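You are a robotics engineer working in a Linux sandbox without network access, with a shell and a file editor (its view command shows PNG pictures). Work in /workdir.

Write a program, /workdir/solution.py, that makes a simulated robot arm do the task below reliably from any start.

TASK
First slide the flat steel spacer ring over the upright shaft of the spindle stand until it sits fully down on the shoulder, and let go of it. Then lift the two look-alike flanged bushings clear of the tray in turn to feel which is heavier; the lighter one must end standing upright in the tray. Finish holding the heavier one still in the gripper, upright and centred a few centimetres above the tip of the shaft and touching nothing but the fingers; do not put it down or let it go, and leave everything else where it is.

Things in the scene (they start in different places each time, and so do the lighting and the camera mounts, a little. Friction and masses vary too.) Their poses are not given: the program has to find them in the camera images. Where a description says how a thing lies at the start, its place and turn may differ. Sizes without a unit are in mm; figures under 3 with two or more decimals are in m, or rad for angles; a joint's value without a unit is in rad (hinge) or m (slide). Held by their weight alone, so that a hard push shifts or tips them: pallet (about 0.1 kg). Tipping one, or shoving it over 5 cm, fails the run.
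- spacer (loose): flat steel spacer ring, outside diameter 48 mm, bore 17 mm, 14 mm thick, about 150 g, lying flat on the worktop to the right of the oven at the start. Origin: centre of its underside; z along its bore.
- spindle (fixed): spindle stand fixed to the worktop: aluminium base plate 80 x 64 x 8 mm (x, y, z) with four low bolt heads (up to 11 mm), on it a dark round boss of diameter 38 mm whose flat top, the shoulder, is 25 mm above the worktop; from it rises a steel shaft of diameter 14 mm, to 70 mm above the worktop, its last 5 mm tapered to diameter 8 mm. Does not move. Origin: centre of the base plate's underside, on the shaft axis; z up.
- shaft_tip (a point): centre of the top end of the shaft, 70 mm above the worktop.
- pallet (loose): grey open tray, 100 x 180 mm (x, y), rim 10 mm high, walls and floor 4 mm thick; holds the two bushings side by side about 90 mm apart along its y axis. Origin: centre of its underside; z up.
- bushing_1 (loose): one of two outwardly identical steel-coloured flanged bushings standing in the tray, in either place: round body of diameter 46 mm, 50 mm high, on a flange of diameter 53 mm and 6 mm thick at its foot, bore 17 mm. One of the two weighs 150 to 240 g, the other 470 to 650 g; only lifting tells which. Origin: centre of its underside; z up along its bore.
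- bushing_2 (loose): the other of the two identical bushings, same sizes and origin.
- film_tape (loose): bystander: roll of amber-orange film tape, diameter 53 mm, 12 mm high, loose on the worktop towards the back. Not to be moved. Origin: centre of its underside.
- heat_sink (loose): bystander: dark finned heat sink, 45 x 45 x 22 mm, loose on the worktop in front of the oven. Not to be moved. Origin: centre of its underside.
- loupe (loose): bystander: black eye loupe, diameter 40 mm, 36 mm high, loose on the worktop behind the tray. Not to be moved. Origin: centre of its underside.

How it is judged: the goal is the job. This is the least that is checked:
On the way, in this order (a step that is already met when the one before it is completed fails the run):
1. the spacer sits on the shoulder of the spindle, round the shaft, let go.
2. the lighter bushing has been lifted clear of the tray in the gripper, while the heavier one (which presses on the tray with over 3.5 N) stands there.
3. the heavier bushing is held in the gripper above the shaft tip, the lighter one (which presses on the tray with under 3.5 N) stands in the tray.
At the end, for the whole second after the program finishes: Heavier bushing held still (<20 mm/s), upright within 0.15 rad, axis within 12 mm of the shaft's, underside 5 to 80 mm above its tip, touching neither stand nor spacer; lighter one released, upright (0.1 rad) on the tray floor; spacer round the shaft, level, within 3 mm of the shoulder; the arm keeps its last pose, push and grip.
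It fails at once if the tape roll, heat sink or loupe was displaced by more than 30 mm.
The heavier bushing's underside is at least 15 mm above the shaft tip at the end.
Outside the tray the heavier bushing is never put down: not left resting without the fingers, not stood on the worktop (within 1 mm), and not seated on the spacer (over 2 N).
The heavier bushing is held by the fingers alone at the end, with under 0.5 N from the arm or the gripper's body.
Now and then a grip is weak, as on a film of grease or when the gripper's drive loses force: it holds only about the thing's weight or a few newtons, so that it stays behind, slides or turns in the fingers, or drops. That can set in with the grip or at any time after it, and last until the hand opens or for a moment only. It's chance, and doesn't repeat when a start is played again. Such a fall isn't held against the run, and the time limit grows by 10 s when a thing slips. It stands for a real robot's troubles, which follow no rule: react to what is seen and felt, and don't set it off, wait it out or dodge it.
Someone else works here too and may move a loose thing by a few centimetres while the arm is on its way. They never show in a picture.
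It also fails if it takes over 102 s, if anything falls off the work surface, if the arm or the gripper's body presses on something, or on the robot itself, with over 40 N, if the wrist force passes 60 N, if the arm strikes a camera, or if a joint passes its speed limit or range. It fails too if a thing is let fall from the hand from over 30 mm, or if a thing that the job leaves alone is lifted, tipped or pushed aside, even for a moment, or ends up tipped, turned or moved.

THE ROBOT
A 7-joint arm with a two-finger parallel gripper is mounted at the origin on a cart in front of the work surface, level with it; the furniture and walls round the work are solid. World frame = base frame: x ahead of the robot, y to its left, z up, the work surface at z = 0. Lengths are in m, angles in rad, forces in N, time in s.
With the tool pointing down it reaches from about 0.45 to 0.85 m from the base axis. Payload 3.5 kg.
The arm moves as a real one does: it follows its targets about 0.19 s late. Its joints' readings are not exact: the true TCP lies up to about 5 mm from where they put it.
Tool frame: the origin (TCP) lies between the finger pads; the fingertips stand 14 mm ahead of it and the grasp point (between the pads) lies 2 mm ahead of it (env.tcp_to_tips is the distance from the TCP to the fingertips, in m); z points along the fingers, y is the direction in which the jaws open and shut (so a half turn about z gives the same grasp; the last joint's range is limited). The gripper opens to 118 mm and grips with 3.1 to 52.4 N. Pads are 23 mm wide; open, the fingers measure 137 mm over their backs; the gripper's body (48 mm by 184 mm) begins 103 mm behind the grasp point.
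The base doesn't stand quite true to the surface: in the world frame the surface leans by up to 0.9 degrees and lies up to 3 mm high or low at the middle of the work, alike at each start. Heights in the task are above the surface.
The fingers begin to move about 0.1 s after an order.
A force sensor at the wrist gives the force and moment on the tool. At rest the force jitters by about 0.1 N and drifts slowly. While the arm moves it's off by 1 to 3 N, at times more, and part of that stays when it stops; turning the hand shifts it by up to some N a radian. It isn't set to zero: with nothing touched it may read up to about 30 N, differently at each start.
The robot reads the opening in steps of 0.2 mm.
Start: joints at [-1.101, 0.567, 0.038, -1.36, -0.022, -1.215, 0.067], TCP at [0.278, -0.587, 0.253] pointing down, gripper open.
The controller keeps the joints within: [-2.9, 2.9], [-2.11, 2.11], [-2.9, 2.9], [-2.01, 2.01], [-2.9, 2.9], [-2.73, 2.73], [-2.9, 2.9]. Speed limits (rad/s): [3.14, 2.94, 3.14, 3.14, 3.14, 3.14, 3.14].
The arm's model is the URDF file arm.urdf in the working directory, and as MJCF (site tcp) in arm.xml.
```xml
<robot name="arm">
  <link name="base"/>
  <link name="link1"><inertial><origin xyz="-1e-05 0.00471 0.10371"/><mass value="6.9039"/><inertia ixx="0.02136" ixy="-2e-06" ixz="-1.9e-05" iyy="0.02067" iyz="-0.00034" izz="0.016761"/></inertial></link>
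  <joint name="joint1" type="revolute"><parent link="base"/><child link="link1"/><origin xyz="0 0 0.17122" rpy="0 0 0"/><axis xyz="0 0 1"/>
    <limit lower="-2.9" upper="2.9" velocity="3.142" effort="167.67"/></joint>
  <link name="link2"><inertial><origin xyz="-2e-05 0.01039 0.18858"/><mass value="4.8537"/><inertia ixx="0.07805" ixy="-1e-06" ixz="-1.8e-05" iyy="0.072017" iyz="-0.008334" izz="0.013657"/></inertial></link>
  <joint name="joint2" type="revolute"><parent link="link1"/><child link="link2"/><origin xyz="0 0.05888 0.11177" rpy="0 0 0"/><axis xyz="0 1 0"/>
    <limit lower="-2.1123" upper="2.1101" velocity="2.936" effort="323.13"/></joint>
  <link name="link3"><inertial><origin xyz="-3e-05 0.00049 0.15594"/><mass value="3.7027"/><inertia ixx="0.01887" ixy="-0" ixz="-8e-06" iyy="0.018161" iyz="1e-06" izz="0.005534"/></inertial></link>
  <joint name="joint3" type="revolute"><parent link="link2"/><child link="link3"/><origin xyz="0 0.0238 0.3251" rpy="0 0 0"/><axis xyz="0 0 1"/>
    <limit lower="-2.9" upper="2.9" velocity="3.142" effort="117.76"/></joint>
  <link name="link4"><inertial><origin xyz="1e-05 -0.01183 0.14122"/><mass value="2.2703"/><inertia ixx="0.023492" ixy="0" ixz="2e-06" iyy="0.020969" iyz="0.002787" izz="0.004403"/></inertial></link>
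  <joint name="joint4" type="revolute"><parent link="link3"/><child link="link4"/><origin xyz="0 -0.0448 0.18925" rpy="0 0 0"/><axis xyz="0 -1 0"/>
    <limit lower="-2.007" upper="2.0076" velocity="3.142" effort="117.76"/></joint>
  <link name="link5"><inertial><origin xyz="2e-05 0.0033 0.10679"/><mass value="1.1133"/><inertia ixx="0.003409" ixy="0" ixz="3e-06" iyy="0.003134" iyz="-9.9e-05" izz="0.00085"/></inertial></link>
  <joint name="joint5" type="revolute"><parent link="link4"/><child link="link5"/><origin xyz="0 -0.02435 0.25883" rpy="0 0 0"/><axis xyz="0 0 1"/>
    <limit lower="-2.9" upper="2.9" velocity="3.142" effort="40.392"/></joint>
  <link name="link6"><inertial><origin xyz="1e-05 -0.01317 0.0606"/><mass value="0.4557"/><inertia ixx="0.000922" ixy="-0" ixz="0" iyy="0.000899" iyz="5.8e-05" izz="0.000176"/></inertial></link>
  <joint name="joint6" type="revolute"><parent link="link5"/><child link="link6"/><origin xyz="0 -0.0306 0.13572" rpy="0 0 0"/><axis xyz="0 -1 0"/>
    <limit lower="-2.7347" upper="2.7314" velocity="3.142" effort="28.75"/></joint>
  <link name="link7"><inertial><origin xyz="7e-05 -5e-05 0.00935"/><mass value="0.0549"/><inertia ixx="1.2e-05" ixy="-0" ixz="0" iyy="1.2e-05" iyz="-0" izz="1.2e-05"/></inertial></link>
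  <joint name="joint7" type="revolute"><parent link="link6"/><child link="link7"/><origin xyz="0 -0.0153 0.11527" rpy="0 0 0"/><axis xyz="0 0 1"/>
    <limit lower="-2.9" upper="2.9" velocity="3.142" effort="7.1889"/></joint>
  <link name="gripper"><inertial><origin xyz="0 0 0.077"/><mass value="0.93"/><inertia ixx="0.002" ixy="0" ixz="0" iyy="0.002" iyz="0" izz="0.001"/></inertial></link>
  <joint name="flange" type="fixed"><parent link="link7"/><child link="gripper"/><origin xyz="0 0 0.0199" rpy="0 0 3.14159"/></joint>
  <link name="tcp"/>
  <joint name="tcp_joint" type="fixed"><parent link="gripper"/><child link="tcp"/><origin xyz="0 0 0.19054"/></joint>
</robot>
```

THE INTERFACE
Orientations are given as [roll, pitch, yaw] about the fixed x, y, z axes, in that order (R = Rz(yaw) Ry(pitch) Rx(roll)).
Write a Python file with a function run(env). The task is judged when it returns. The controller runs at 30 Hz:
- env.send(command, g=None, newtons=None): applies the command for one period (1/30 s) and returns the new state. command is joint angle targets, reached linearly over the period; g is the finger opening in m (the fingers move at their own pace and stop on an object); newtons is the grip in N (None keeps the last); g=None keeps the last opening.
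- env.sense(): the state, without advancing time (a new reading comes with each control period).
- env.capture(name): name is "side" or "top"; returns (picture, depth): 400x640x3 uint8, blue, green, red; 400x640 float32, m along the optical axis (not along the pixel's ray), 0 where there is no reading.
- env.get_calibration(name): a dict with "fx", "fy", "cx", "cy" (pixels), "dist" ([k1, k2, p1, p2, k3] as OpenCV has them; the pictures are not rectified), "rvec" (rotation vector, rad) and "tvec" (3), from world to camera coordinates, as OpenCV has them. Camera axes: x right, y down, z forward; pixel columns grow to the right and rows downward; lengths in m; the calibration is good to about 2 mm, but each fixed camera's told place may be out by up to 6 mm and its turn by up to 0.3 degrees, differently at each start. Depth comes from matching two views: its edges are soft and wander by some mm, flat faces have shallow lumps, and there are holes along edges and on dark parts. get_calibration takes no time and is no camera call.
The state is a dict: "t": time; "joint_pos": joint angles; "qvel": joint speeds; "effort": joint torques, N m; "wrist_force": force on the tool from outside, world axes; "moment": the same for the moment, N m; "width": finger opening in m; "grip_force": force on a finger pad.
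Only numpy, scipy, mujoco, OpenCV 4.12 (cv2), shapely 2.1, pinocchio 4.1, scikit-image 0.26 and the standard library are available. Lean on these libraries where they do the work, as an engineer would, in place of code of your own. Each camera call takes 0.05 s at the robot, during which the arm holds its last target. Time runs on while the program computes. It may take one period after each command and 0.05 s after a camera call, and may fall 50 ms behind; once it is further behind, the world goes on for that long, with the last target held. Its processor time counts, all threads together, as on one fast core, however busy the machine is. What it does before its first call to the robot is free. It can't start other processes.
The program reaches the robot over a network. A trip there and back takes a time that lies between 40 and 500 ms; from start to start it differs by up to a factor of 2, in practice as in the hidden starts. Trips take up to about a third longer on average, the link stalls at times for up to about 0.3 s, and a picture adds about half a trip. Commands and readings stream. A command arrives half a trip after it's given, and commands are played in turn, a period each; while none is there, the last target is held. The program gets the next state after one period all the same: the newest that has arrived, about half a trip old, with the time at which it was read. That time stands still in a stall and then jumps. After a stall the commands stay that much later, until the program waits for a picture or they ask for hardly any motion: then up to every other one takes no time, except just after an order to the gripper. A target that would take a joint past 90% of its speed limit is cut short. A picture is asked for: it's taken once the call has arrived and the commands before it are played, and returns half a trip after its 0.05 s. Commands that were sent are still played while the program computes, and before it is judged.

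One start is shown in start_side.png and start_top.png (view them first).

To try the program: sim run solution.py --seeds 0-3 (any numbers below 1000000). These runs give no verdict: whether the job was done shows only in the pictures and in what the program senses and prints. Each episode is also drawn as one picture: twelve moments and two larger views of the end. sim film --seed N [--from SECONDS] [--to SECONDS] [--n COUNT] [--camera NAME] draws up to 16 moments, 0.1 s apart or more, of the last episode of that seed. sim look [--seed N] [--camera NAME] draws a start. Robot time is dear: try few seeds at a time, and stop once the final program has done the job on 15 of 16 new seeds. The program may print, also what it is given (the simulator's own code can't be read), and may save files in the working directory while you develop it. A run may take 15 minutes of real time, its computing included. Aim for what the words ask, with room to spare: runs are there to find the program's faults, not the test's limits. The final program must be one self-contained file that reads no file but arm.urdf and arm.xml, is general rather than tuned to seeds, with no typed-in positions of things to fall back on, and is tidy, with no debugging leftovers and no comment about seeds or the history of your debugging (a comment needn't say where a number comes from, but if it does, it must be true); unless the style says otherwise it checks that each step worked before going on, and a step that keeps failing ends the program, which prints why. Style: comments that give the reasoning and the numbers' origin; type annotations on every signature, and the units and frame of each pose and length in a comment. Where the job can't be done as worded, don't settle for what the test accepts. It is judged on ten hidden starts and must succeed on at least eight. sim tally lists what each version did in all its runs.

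View /workdir/start_side.png

View /workdir/start_top.png

```bash
cd /workdir; ls -la; cat arm.xml; sim --help; sim run --help; sim film --help; sim look --help; nproc; python -V
```

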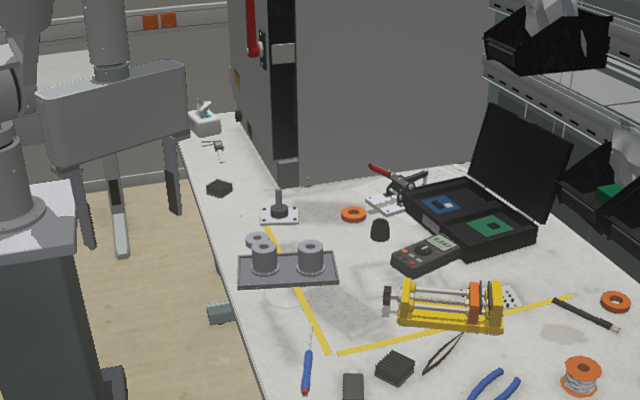

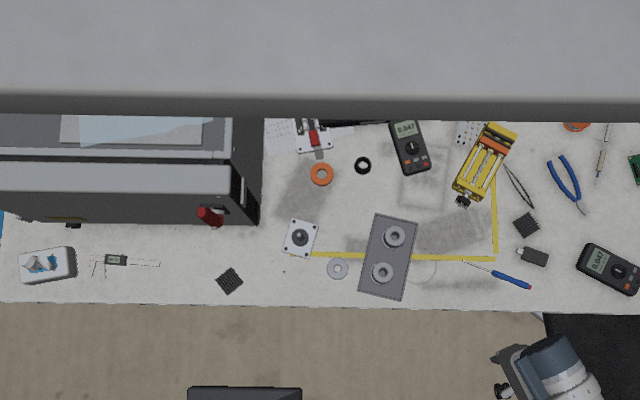

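```text
total 724
drwxr-xr-x  3 agent agent   4096 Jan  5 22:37 .
drwxr-xr-x 23 root  root    4096 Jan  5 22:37 ..
-rw-r--r--  1 agent agent   3471 Jan  1  1970 arm.urdf
-rw-r--r--  1 agent agent   2404 Jan  1  1970 arm.xml
drwxr-xr-x  2 agent agent   4096 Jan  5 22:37 pics
-rw-r--r--  1 agent agent 320310 Jan  1  1970 start_side.png
-rw-r--r--  1 agent agent 393494 Jan  1  1970 start_top.png
<mujoco model="arm">
  <compiler angle="radian" eulerseq="XYZ"/>
  <worldbody>
    <body name="link1" pos="0 0 0.17122" euler="0 0 0">
      <joint name="joint1" axis="0 0 1" range="-2.9 2.9" armature="4.45"/>
      <inertial pos="-1e-05 0.00471 0.10371" mass="6.9039" fullinertia="0.02136 0.02067 0.016761 -2e-06 -1.9e-05 -0.00034"/>
      <body name="link2" pos="0 0.05888 0.11177" euler="0 0 0">
        <joint name="joint2" axis="0 1 0" range="-2.1123 2.1101" armature="11.7"/>
        <inertial pos="-2e-05 0.01039 0.18858" mass="4.8537" fullinertia="0.07805 0.072017 0.013657 -1e-06 -1.8e-05 -0.008334"/>
        <body name="link3" pos="0 0.0238 0.3251" euler="0 0 0">
          <joint name="joint3" axis="0 0 1" range="-2.9 2.9" armature="2.44"/>
          <inertial pos="-3e-05 0.00049 0.15594" mass="3.7027" fullinertia="0.01887 0.018161 0.005534 -0 -8e-06 1e-06"/>
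          <body name="link4" pos="0 -0.0448 0.18925" euler="0 0 0">
            <joint name="joint4" axis="0 -1 0" range="-2.007 2.0076" armature="1.5"/>
            <inertial pos="1e-05 -0.01183 0.14122" mass="2.2703" fullinertia="0.023492 0.020969 0.004403 0 2e-06 0.002787"/>
            <body name="link5" pos="0 -0.02435 0.25883" euler="0 0 0">
              <joint name="joint5" axis="0 0 1" range="-2.9 2.9" armature="0.248"/>
              <inertial pos="2e-05 0.0033 0.10679" mass="1.1133" fullinertia="0.003409 0.003134 0.00085 0 3e-06 -9.9e-05"/>
              <body name="link6" pos="0 -0.0306 0.13572" euler="0 0 0">
                <joint name="joint6" axis="0 -1 0" range="-2.7347 2.7314" armature="0.151"/>
                <inertial pos="1e-05 -0.01317 0.0606" mass="0.4557" fullinertia="0.000922 0.000899 0.000176 -0 0 5.8e-05"/>
                <body name="link7" pos="0 -0.0153 0.11527" euler="0 0 0">
                  <joint name="joint7" axis="0 0 1" range="-2.9 2.9" armature="0.0186"/>
                  <inertial pos="7e-05 -5e-05 0.00935" mass="0.0549" fullinertia="1.2e-05 1.2e-05 1.2e-05 -0 0 -0"/>
                  <body name="gripper" pos="0 0 0.0199" euler="0 0 3.14159">
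                    <inertial pos="0 0 0.077" mass="0.93" diaginertia="0.002 0.002 0.001"/>
                    <site name="tcp" pos="0 0 0.19054"/>
                  </body>
                </body>
              </body>
            </body>
          </body>
        </body>
      </body>
    </body>
  </worldbody>
</mujoco>usage: sim [-h] {run,look,film,tally} ...

positional arguments:
  {run,look,film,tally}

options:
  -h, --help            show this help message and exit
usage: sim run [-h] [--seeds SEEDS] [--film] program

positional arguments:
  program

options:
  -h, --help     show this help message and exit
  --seeds SEEDS
  --film
usage: sim film [-h] [--seed SEED] [--from START] [--to STOP] [--n N]
                [--camera CAMERA]

options:
  -h, --help       show this help message and exit
  --seed SEED
  --from START
  --to STOP
  --n N
  --camera CAMERA
usage: sim look [-h] [--seed SEED] [--camera CAMERA]

options:
  -h, --help       show this help message and exit
  --seed SEED
  --camera CAMERA
4
Python 3.13.15
```

```bash
cd /workdir; mkdir -p data; cat > cap.py <<'E'
import numpy as np, pickle, time, os
def run(env):
    d={}
    print([a for a in dir(env) if not a.startswith('_')])
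    s=env.sense(); print(s)
    for n in ('top','side'):
        d[n]=[]
        for i in range(2):
            d[n].append(env.capture(n)); print(env.sense()['t'])
        d[n+'_cal']=env.get_calibration(n)
    print(d['top_cal'],d['side_cal'])
    pickle.dump(d,open('data/cap_%d.pkl'%time.time_ns(),'wb'))
E
time sim run cap.py --seeds 0-7; ls data pics
```

```text
seed 0: ran (2.09 s)
  peaks (forces smoothed over 0.04 s; joint_speed as a share of its limit): {'wrist_N': 0.11, 'joint_speed': 0.0}
  printed:
    ['PlanningError', 'capture', 'get_calibration', 'send', 'sense', 'tcp_to_tips']
    {'t': 0.0, 'joint_pos': array([-1.10121389,  0.56742826,  0.03865118, -1.36060125, -0.02201353,
           -1.21535405,  0.06703935]), 'qvel': array([-0.0007108 , -0.00033305, -0.00044888, -0.00010599,  0.00030587,
            0.00060875,  0.00015567]), 'effort': array([-2.34847054e-01, -5.48276583e+01, -1.77323237e+00,  1.52404160e+01,
           -5.82047324e-01,  6.34713364e-04,  2.16915329e-02]), 'wrist_force': array([  4.31300529,   8.32586283, -13.94813326]), 'moment': array([ 0.26348108, -0.01313474,  0.0724259 ]), 'grip_force': 0.0, 'width': 0.117872}
    0.15
    0.3667
    0.5583
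    0.7417
    {'fx': 617.4419141769769, 'fy': 617.4419141769769, 'cx': 322.12511016644874, 'cy': 197.07288034227216, 'dist': array([0.04045761, 0.        , 0.        , 0.        , 0.        ]), 'rvec': array([ 2.11873222, -2.11649425,  0.17269185]), 'tvec': array([-0.21481518,  0.67060839,  1.27066679])} {'fx': 651.1628712226292, 'fy': 651.1628712226292, 'cx': 313.70624283654854, 'cy': 193.09174014945097, 'dist': array([-0.18882204,  0.        ,  0.        ,  0.        ,  0.        ]), 'rvec': array([ 2.00665432, -0.35965449,  0.20723363]), 'tvec': array([-0.69229921,  0.0722826 ,  1.35039042])}
seed 1: ran (2.24 s)
  peaks (forces smoothed over 0.04 s; joint_speed as a share of its limit): {'wrist_N': 0.11, 'joint_speed': 0.0}
  printed:
    ['PlanningError', 'capture', 'get_calibration', 'send', 'sense', 'tcp_to_tips']
    {'t': 0.0, 'joint_pos': array([-1.10118871,  0.56745133,  0.03861606, -1.36062632, -0.02200642,
           -1.21528744,  0.06698958]), 'qvel': array([-6.18319240e-04, -9.81841145e-05,  7.57713715e-04,  4.41120850e-04,
            3.85256748e-04,  1.28706890e-04,  3.36861311e-04]), 'effort': array([-2.31679945e-01, -5.48040920e+01, -1.76190319e+00,  1.52684691e+01,
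           -5.61054763e-01,  9.68582344e-03,  2.13225480e-02]), 'wrist_force': array([ 1.24987841, -7.91143036, -3.59601712]), 'moment': array([ 0.02202264, -0.00214129,  0.00194808]), 'grip_force': 0.0, 'width': 0.117872}
    0.175
    0.4
    0.6417
    0.8667
    {'fx': 617.4419141769769, 'fy': 617.4419141769769, 'cx': 322.12511016644874, 'cy': 197.07288034227216, 'dist': array([0.04045761, 0.        , 0.        , 0.        , 0.        ]), 'rvec': array([ 2.1106361 , -2.15400359,  0.15067492]), 'tvec': array([-0.21817463,  0.6430168 ,  1.28153428])} {'fx': 651.1628712226292, 'fy': 651.1628712226292, 'cx': 313.70624283654854, 'cy': 193.09174014945097, 'dist': array([-0.18882204,  0.        ,  0.        ,  0.        ,  0.        ]), 'rvec': array([ 2.04423129, -0.34332574,  0.20520075]), 'tvec': array([-0.69730914,  0.03983241,  1.3590882 ])}
seed 2: ran (1.98 s)
  peaks (forces smoothed over 0.04 s; joint_speed as a share of its limit): {'wrist_N': 0.11, 'joint_speed': 0.0}
  printed:
    ['PlanningError', 'capture', 'get_calibration', 'send', 'sense', 'tcp_to_tips']
    {'t': 0.0, 'joint_pos': array([-1.10115482,  0.5674522 ,  0.03863226, -1.3606036 , -0.02203382,
           -1.21526724,  0.06700636]), 'qvel': array([ 0.00031586,  0.00015415,  0.00045389, -0.00056705,  0.00030719,
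           -0.00019399,  0.00014137]), 'effort': array([-2.35272199e-01, -5.48257231e+01, -1.79712489e+00,  1.52401590e+01,
           -5.75591085e-01,  2.23412457e-03, -3.79914598e-03]), 'wrist_force': array([ -0.32214802,  -3.03600695, -11.96302956]), 'moment': array([ 0.08614356, -0.17266703,  0.04066889]), 'grip_force': 0.0, 'width': 0.117872}
    0.1333
    0.3083
    0.4667
    0.6417
    {'fx': 617.4419141769769, 'fy': 617.4419141769769, 'cx': 322.12511016644874, 'cy': 197.07288034227216, 'dist': array([0.04045761, 0.        , 0.        , 0.        , 0.        ]), 'rvec': array([ 2.08370045, -2.14995158,  0.15999189]), 'tvec': array([-0.20554748,  0.6622693 ,  1.30140669])} {'fx': 651.1628712226292, 'fy': 651.1628712226292, 'cx': 313.70624283654854, 'cy': 193.09174014945097, 'dist': array([-0.18882204,  0.        ,  0.        ,  0.        ,  0.        ]), 'rvec': array([ 2.00462962, -0.34170701,  0.20443121]), 'tvec': array([-0.70049835,  0.09134966,  1.35858942])}
seed 3: ran (2.12 s)
  peaks (forces smoothed over 0.04 s; joint_speed as a share of its limit): {'wrist_N': 0.11, 'joint_speed': 0.0}
  printed:
    ['PlanningError', 'capture', 'get_calibration', 'send', 'sense', 'tcp_to_tips']
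    {'t': 0.0, 'joint_pos': array([-1.10117924,  0.56744766,  0.03860711, -1.36060646, -0.02197253,
           -1.21530071,  0.0670143 ]), 'qvel': array([-1.42551960e-05,  2.78963016e-04, -4.99177703e-05, -4.19800252e-04,
            7.87889069e-07, -7.36142349e-04,  5.88952313e-05]), 'effort': array([-2.11346262e-01, -5.48156595e+01, -1.78482119e+00,  1.52186370e+01,
           -5.76203765e-01,  1.59125962e-02,  2.62409355e-02]), 'wrist_force': array([ 3.92199202, -0.02508525,  0.34806964]), 'moment': array([-0.00461978, -0.05262181,  0.02867047]), 'grip_force': 0.0, 'width': 0.117872}
    0.15
    0.3583
    0.5583
    0.7667
    {'fx': 617.4419141769769, 'fy': 617.4419141769769, 'cx': 322.12511016644874, 'cy': 197.07288034227216, 'dist': array([0.04045761, 0.        , 0.        , 0.        , 0.        ]), 'rvec': array([ 2.10933651, -2.13965392,  0.14835105]), 'tvec': array([-0.21697865,  0.6560833 ,  1.30248772])} {'fx': 651.1628712226292, 'fy': 651.1628712226292, 'cx': 313.70624283654854, 'cy': 193.09174014945097, 'dist': array([-0.18882204,  0.        ,  0.        ,  0.        ,  0.        ]), 'rvec': array([ 2.02977098, -0.31296108,  0.24262033]), 'tvec': array([-0.70182417,  0.03122729,  1.35678157])}
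seed 4: ran (2.26 s)
  peaks (forces smoothed over 0.04 s; joint_speed as a share of its limit): {'wrist_N': 0.11, 'joint_speed': 0.0}
  printed:
    ['PlanningError', 'capture', 'get_calibration', 'send', 'sense', 'tcp_to_tips']
    {'t': 0.0, 'joint_pos': array([-1.10118278,  0.56745239,  0.03862515, -1.36058627, -0.02200117,
           -1.21530243,  0.06695966]), 'qvel': array([-2.61225893e-04, -3.51974031e-04, -2.15453257e-04,  4.31627511e-05,
            2.43342542e-04, -4.78025720e-04,  5.72554863e-05]), 'effort': array([-2.26815023e-01, -5.48447955e+01, -1.79343308e+00,  1.52444808e+01,
           -5.86924367e-01,  3.32586783e-02, -9.50807907e-03]), 'wrist_force': array([-9.7503905 , -0.80702897, -2.95421769]), 'moment': array([-0.03470746,  0.26378411,  0.06680623]), 'grip_force': 0.0, 'width': 0.117872}
    0.1667
    0.4083
    0.6583
    0.8833
    {'fx': 617.4419141769769, 'fy': 617.4419141769769, 'cx': 322.12511016644874, 'cy': 197.07288034227216, 'dist': array([0.04045761, 0.        , 0.        , 0.        , 0.        ]), 'rvec': array([ 2.08222947, -2.15447684,  0.17891934]), 'tvec': array([-0.213423  ,  0.68125934,  1.25991145])} {'fx': 651.1628712226292, 'fy': 651.1628712226292, 'cx': 313.70624283654854, 'cy': 193.09174014945097, 'dist': array([-0.18882204,  0.        ,  0.        ,  0.        ,  0.        ]), 'rvec': array([ 2.02604395, -0.32621816,  0.24019058]), 'tvec': array([-0.71082001,  0.05318465,  1.34839279])}
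seed 5: ran (2.26 s)
  peaks (forces smoothed over 0.04 s; joint_speed as a share of its limit): {'wrist_N': 0.11, 'joint_speed': 0.0}
  printed:
    ['PlanningError', 'capture', 'get_calibration', 'send', 'sense', 'tcp_to_tips']
    {'t': 0.0, 'joint_pos': array([-1.10117735,  0.56742569,  0.0386186 , -1.36064486, -0.02199638,
           -1.21533407,  0.06695203]), 'qvel': array([-0.00038857, -0.00063173,  0.0002672 , -0.00011585,  0.00027955,
           -0.00114898, -0.00030942]), 'effort': array([-2.16985579e-01, -5.48505193e+01, -1.77183419e+00,  1.52077896e+01,
           -5.91176962e-01, -3.61852769e-03,  3.13085834e-02]), 'wrist_force': array([ 1.92031559, -9.79836848, -1.91042609]), 'moment': array([-0.67036086, -0.07801203, -0.2643595 ]), 'grip_force': 0.0, 'width': 0.117872}
    0.175
    0.4167
    0.6417
    0.8833
    {'fx': 617.4419141769769, 'fy': 617.4419141769769, 'cx': 322.12511016644874, 'cy': 197.07288034227216, 'dist': array([0.04045761, 0.        , 0.        , 0.        , 0.        ]), 'rvec': array([ 2.09124688, -2.13649678,  0.18057435]), 'tvec': array([-0.21529771,  0.6655634 ,  1.29137066])} {'fx': 651.1628712226292, 'fy': 651.1628712226292, 'cx': 313.70624283654854, 'cy': 193.09174014945097, 'dist': array([-0.18882204,  0.        ,  0.        ,  0.        ,  0.        ]), 'rvec': array([ 2.01252449, -0.32288503,  0.18794188]), 'tvec': array([-0.68116388,  0.0690917 ,  1.37152337])}
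seed 6: ran (2.32 s)
  peaks (forces smoothed over 0.04 s; joint_speed as a share of its limit): {'wrist_N': 0.11, 'joint_speed': 0.0}
  printed:
    ['PlanningError', 'capture', 'get_calibration', 'send', 'sense', 'tcp_to_tips']
    {'t': 0.0, 'joint_pos': array([-1.10121616,  0.56742156,  0.03861769, -1.36061727, -0.02204218,
           -1.21527159,  0.0669956 ]), 'qvel': array([-3.66821154e-05, -4.01483042e-04, -1.26927588e-04,  8.99417155e-05,
            1.29507160e-04, -5.16664168e-04,  1.17147178e-04]), 'effort': array([-2.06829657e-01, -5.48053131e+01, -1.77222664e+00,  1.52446436e+01,
           -6.01590309e-01,  1.43138956e-02,  4.86901721e-03]), 'wrist_force': array([-4.36106298, 11.06813334,  1.23508273]), 'moment': array([ 0.34071461,  0.17323177, -0.34885201]), 'grip_force': 0.0, 'width': 0.117872}
    0.175
    0.4333
    0.6917
    0.9417
    {'fx': 617.4419141769769, 'fy': 617.4419141769769, 'cx': 322.12511016644874, 'cy': 197.07288034227216, 'dist': array([0.04045761, 0.        , 0.        , 0.        , 0.        ]), 'rvec': array([ 2.14329197, -2.09654418,  0.15985597]), 'tvec': array([-0.25066776,  0.64323916,  1.30361373])} {'fx': 651.1628712226292, 'fy': 651.1628712226292, 'cx': 313.70624283654854, 'cy': 193.09174014945097, 'dist': array([-0.18882204,  0.        ,  0.        ,  0.        ,  0.        ]), 'rvec': array([ 2.02329899, -0.32588894,  0.2218486 ]), 'tvec': array([-0.69260022,  0.05641325,  1.36838522])}
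seed 7: ran (2.33 s)
  peaks (forces smoothed over 0.04 s; joint_speed as a share of its limit): {'wrist_N': 0.11, 'joint_speed': 0.0}
  printed:
    ['PlanningError', 'capture', 'get_calibration', 'send', 'sense', 'tcp_to_tips']
    {'t': 0.0, 'joint_pos': array([-1.10120693,  0.56745325,  0.03861233, -1.36065453, -0.02200096,
           -1.21532591,  0.06699428]), 'qvel': array([-4.97453397e-05, -1.56185119e-05,  5.93879483e-04, -4.68438133e-04,
            2.33836837e-04, -1.03922347e-04, -1.79573383e-04]), 'effort': array([-1.86491345e-01, -5.48420642e+01, -1.81142103e+00,  1.52664517e+01,
           -5.88657095e-01, -2.47014604e-02,  2.34236060e-02]), 'wrist_force': array([ 2.32385939, -7.77547149,  0.86530275]), 'moment': array([-0.18579342, -0.06168277, -0.07683375]), 'grip_force': 0.0, 'width': 0.117872}
    0.1917
    0.4167
    0.6833
    0.9583
    {'fx': 617.4419141769769, 'fy': 617.4419141769769, 'cx': 322.12511016644874, 'cy': 197.07288034227216, 'dist': array([0.04045761, 0.        , 0.        , 0.        , 0.        ]), 'rvec': array([ 2.12130506, -2.15382294,  0.18154508]), 'tvec': array([-0.23917871,  0.65232533,  1.26825804])} {'fx': 651.1628712226292, 'fy': 651.1628712226292, 'cx': 313.70624283654854, 'cy': 193.09174014945097, 'dist': array([-0.18882204,  0.        ,  0.        ,  0.        ,  0.        ]), 'rvec': array([ 2.00353199, -0.30276671,  0.23169915]), 'tvec': array([-0.6917905 ,  0.0441365 ,  1.36844202])}
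8 run
data:
cap_1799188702114239866.pkl
cap_1799188702136193133.pkl
cap_1799188702408983528.pkl
cap_1799188702422998820.pkl
cap_1799188710700398528.pkl
cap_1799188710980600369.pkl
cap_1799188711574078515.pkl
cap_1799188712154720104.pkl

pics:

real	0m19.851s
user	0m0.023s
sys	0m0.008s
```

```bash
cd /workdir; cat > view.py <<'E'
import numpy as np, pickle, glob, cv2
D=[pickle.load(open(f,'rb')) for f in sorted(glob.glob('data/cap_*.pkl'))]
def cloud(depth,c):
    K=np.array([[c['fx'],0,c['cx']],[0,c['fy'],c['cy']],[0,0,1]])
    v,u=np.mgrid[:400,:640]
    n=cv2.undistortPoints(np.stack([u,v],-1).reshape(-1,1,2).astype(float),K,c['dist']).reshape(400,640,2)
    P=np.dstack([n,np.ones((400,640))])*depth[...,None]
    R=cv2.Rodrigues(c['rvec'])[0]
    return (P-c['tvec'])@R
if __name__=='__main__':
    for n in('top','side'):
        c=D[0][n+'_cal'];R=cv2.Rodrigues(c['rvec'])[0];print(-R.T@c['tvec'],R[2])
    t=[cv2.resize(d['top'][0][0][130:330,220:470],None,fx=2,fy=2,interpolation=cv2.INTER_CUBIC) for d in D]
    cv2.imwrite('t.png',np.vstack([np.hstack(t[:4]),np.hstack(t[4:])]))
    t=[cv2.resize(d['side'][0][0][130:330,170:420],None,fx=2,fy=2,interpolation=cv2.INTER_CUBIC) for d in D]
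    cv2.imwrite('s.png',np.vstack([np.hstack(t[:4]),np.hstack(t[4:])]))
    d=D[0];o=[]
    for n,sl in(('top',np.s_[190:320,260:440]),('side',np.s_[170:300,200:380])):
        z=cloud(d[n][0][1],d[n+'_cal'])[...,2]
        im=cv2.applyColorMap(np.clip((z+.01)/.09*255,0,255).astype('u1'),cv2.COLORMAP_TURBO);im[d[n][0][1]==0]=0
        o.append(np.hstack([cv2.resize(x[sl],None,fx=5,fy=5,interpolation=cv2.INTER_NEAREST) for x in(d[n][0][0],im)]))
        a,b=d[n][0][1],d[n][1][1];m=(a>0)&(b>0);print(np.median(abs(a-b)[m]), np.std(d[n][0][0].astype(float)-d[n][1][0]))
    cv2.imwrite('d.png',np.vstack(o))
E
python view.py
```

View /workdir/t.png

View /workdir/s.png

View /workdir/d.png

```text
[ 0.41641413 -0.25754374  1.39096378] [ 0.176199    0.02312088 -0.98408299]
[ 0.27924912 -1.34486007  0.67688937] [ 0.29163844  0.84880565 -0.44099433]
0.0018129051 2.866154445656078
0.0031030178 2.2428272478062135
```

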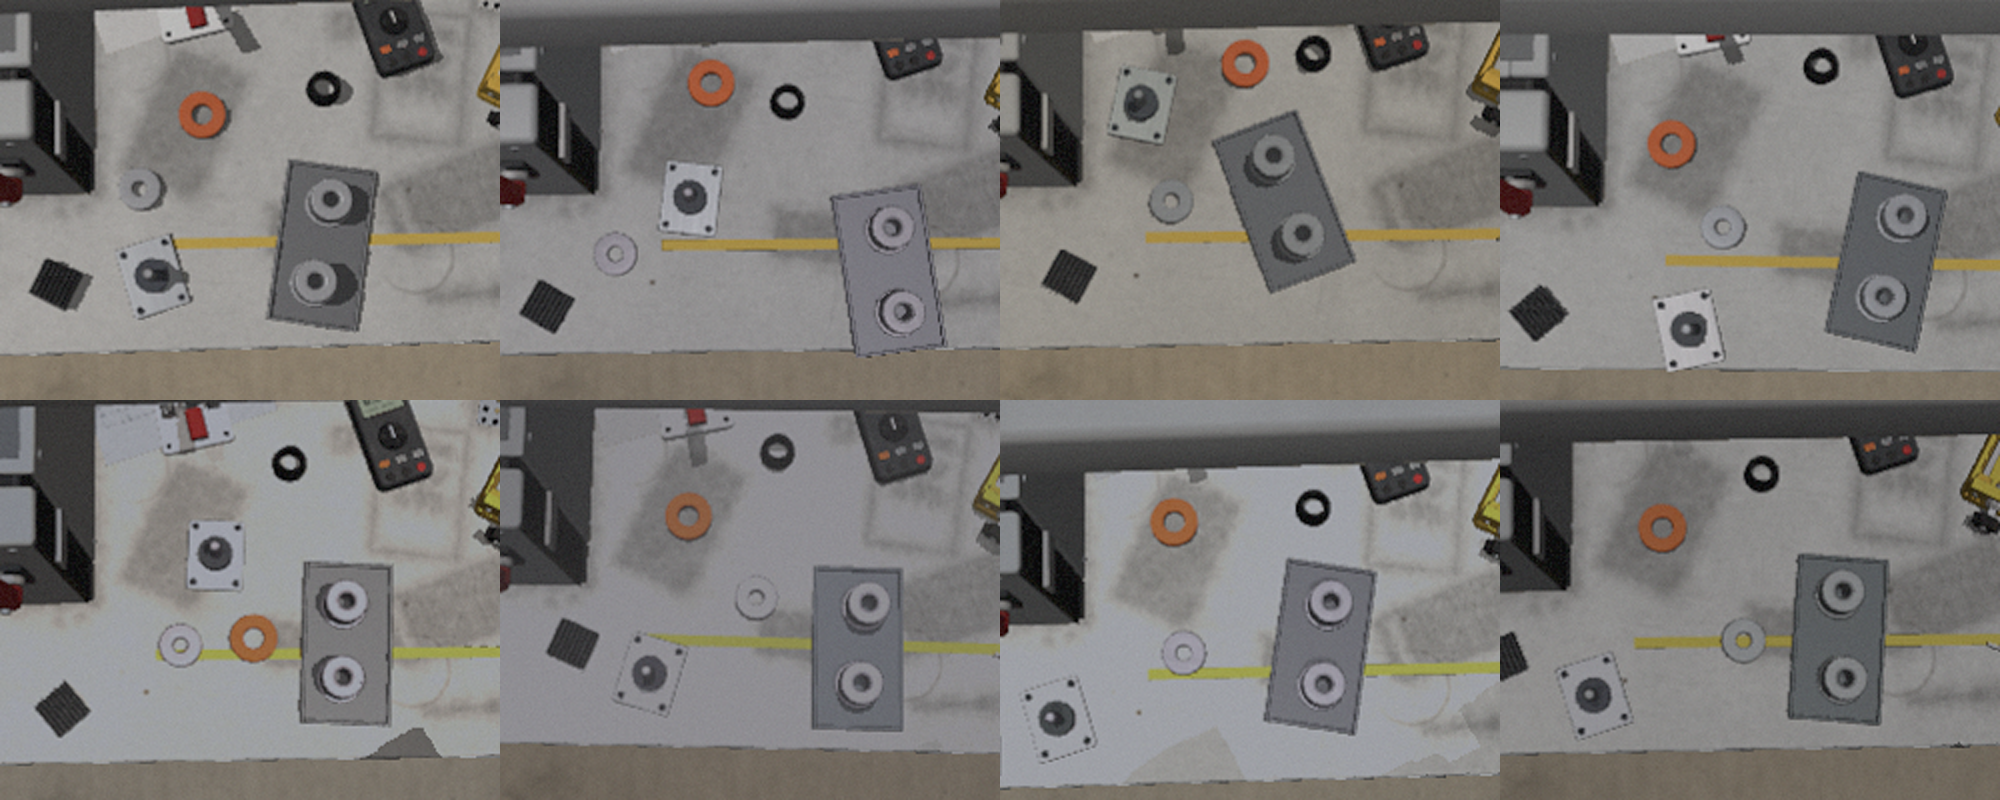

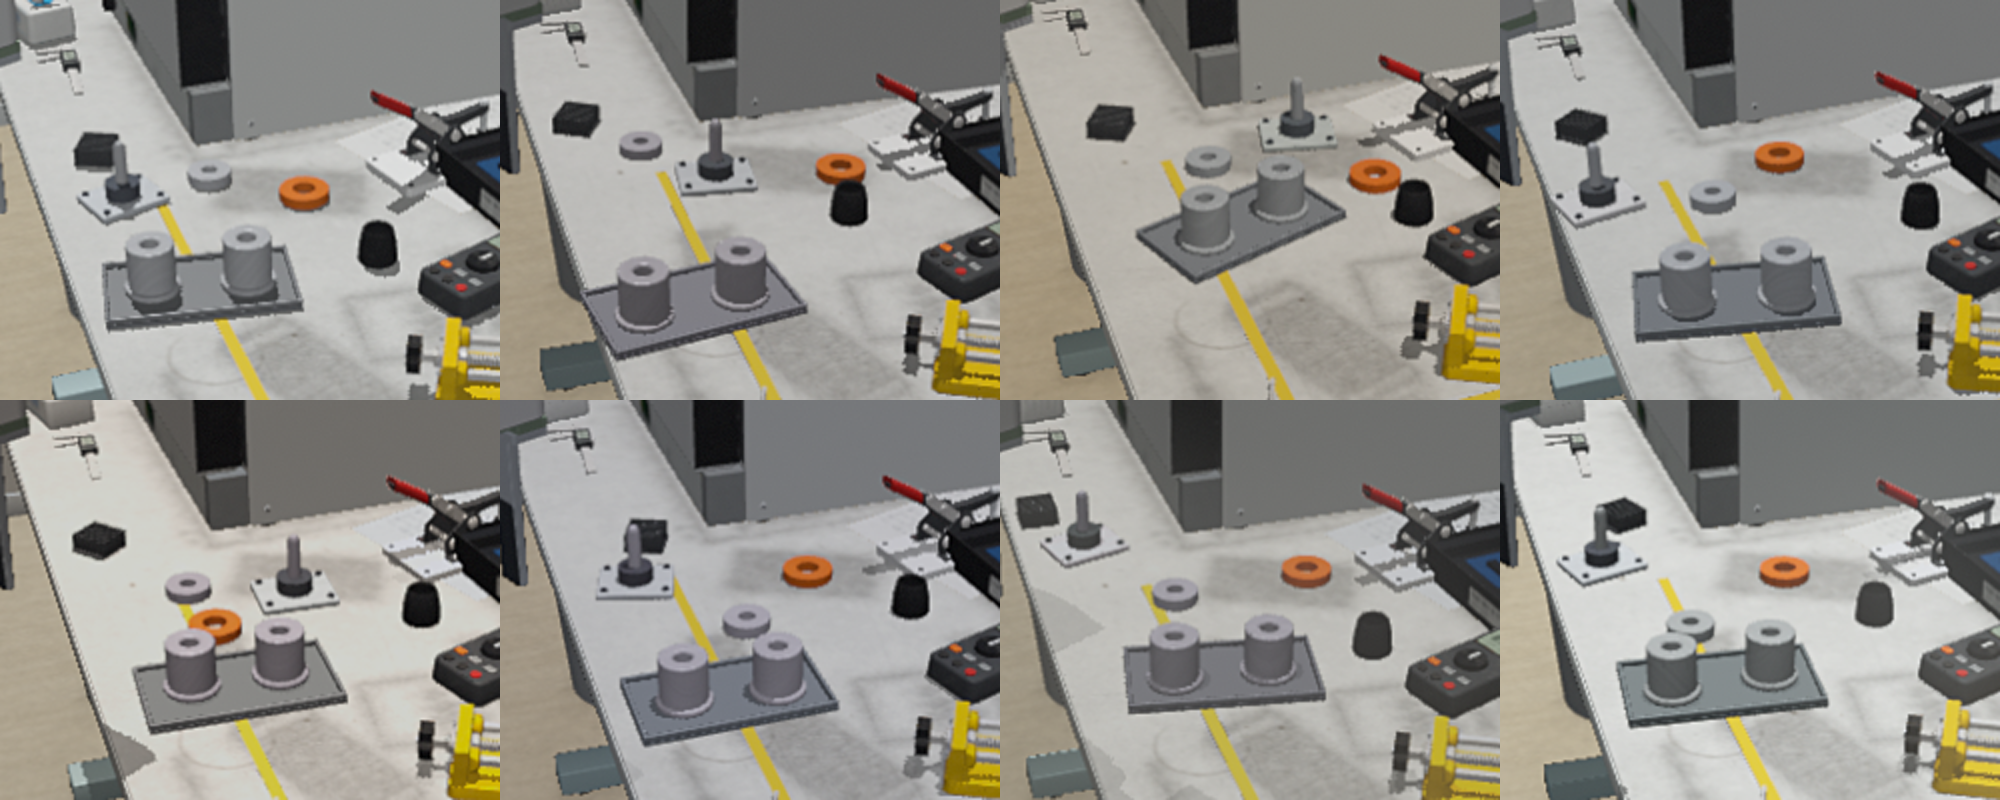

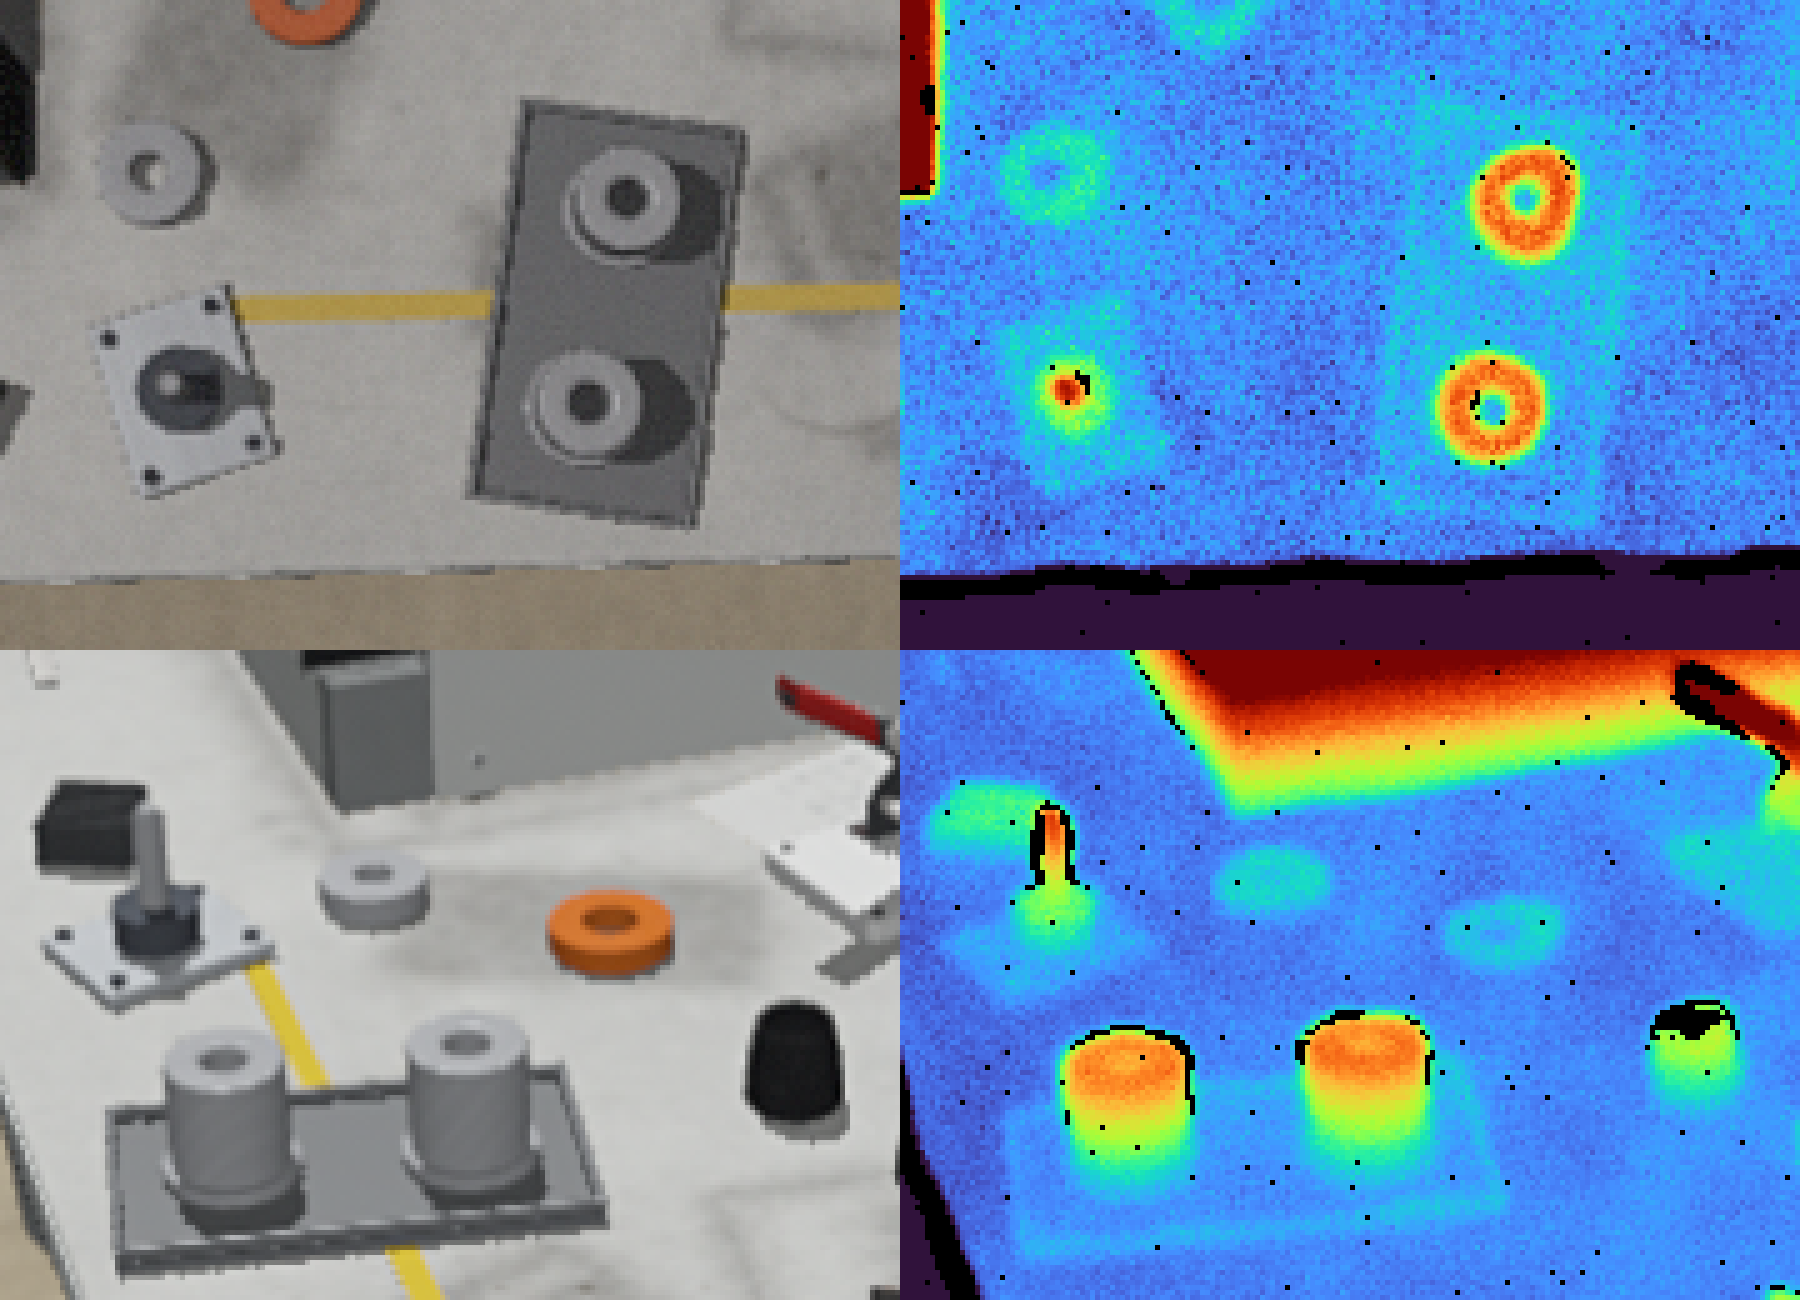

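```bash
cd /workdir; python -c "import matplotlib; print(matplotlib.__version__)"; cat > v2.py <<'E'
from view import *
o=[]
for d in D[:1]:
  for zmax,zs in((0.6,0.6),(1.3,1.3)):
    H=np.full((600,800),-1.)
    for n in('top','side'):
        P=cloud(d[n][0][1],d[n+'_cal'])[d[n][0][1]>0]
        P=P[P[:,2]<zmax]
        i=((1.2-P[:,0])/.002).astype(int);j=((0.6-P[:,1])/.002).astype(int)
        m=(i>=0)&(i<600)&(j>=0)&(j<800)
        np.maximum.at(H,(i[m],j[m]),P[m,2])
    H=cv2.dilate(H,np.ones((2,2)))
    im=cv2.applyColorMap((np.sqrt(np.clip(H/zs,0,1))*255).astype('u1'),cv2.COLORMAP_TURBO)
    for k in range(0,800,50):
        cv2.line(im,(k,0),(k,600),(90,90,90));cv2.putText(im,'%.1f'%(.6-k*.002),(k,12),0,.4,(255,255,255))
        cv2.line(im,(0,k),(800,k),(90,90,90));cv2.putText(im,'%.1f'%(1.2-k*.002),(0,k),0,.4,(255,255,255))
    o.append(im)
cv2.imwrite('d.png',np.hstack(o))
for d in D:
    for n in('top','side'):
        P=cloud(d[n][0][1],d[n+'_cal'])[d[n][0][1]>0]
        Q=P[(P[:,0]>.44)&(P[:,0]<.8)&(P[:,1]>-.6)&(P[:,1]<0.05)&(abs(P[:,2])<.03)]
        A=np.c_[Q[:,0]-.58,Q[:,1]+.25,np.ones(len(Q))];m=np.ones(len(Q),bool)
        for t in(.01,.006,.004,.004,.004):
            c=np.linalg.lstsq(A[m],Q[m,2])[0];m=abs(A@c-Q[:,2])<t
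        print(n,(c*1000).round(1),end=' ')
    print()
P=np.vstack([cloud(D[0][n][0][1],D[0][n+'_cal'])[D[0][n][0][1]>0] for n in('top','side')])
for z in np.arange(.05,1.2,.05):
    Q=P[(abs(P[:,2]-z)<.025)&(P[:,0]>.42)&(P[:,1]>-.45)&(P[:,1]<.2)]
    if len(Q): 
        a=Q[np.argsort(Q[:,0])[min(5,len(Q)-1)]];print(round(z,2),len(Q),a.round(3))
E
python v2.py; sim look --seed 3 --camera foo
```

View /workdir/d.png

```text
top [10.7 -1.1  6.7] side [13.3 -0.1  4.3] 
top [ 5.2 -8.   4.7] side [ 14.7 -11.3  -3.8] 
top [10.8 -0.5  1.3] side [11.8 -4.8 -0.6] 
top [ 6.8 -4.7  2.6] side [ 5.2 -2.9 -2.4] 
top [ 8.2 -4.5 -4. ] side [ 6.7 -3.5  6. ] 
top [13.3 -7.9  1.4] side [12.9 -5.   4.4] 
top [ 6.  -2.9 -5. ] side [ 9.6 -1.   1.8] 
top [11.8 -3.9  4.7] side [10.9 -6.2  1.7] 
0.05 14982 [ 0.468 -0.333  0.031]
0.1 6750 [ 0.583 -0.074  0.105]
0.15 10919 [0.582 0.114 0.163]
0.2 7505 [0.579 0.143 0.213]
0.25 7270 [0.579 0.132 0.251]
0.3 7052 [ 0.43  -0.015  0.278]
0.35 8012 [ 0.551 -0.062  0.372]
0.4 8984 [ 0.549 -0.073  0.422]
0.45 17000 [ 0.551 -0.063  0.429]
0.5 1233 [0.65  0.119 0.48 ]
0.55 23 [ 0.651 -0.081  0.573]
0.6 27 [0.642 0.144 0.598]
0.65 2 [0.633 0.137 0.629]
0.7 13 [ 0.611 -0.095  0.71 ]
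0.75 36 [ 0.596 -0.301  0.765]
0.8 17 [0.583 0.042 0.808]
0.85 15 [ 0.568 -0.278  0.86 ]
0.9 30 [ 0.553 -0.143  0.915]
0.95 38 [ 0.541 -0.036  0.959]
1.0 203 [ 0.523 -0.434  1.023]
1.05 7876 [ 0.514 -0.391  1.071]
1.1 76179 [ 0.514 -0.268  1.077]
Traceback (most recent call last):
  File "<string>", line 1, in <module>
    import matplotlib; print(matplotlib.__version__)
    ^^^^^^^^^^^^^^^^^
ModuleNotFoundError: No module named 'matplotlib'
refused: cameras: side, top
```

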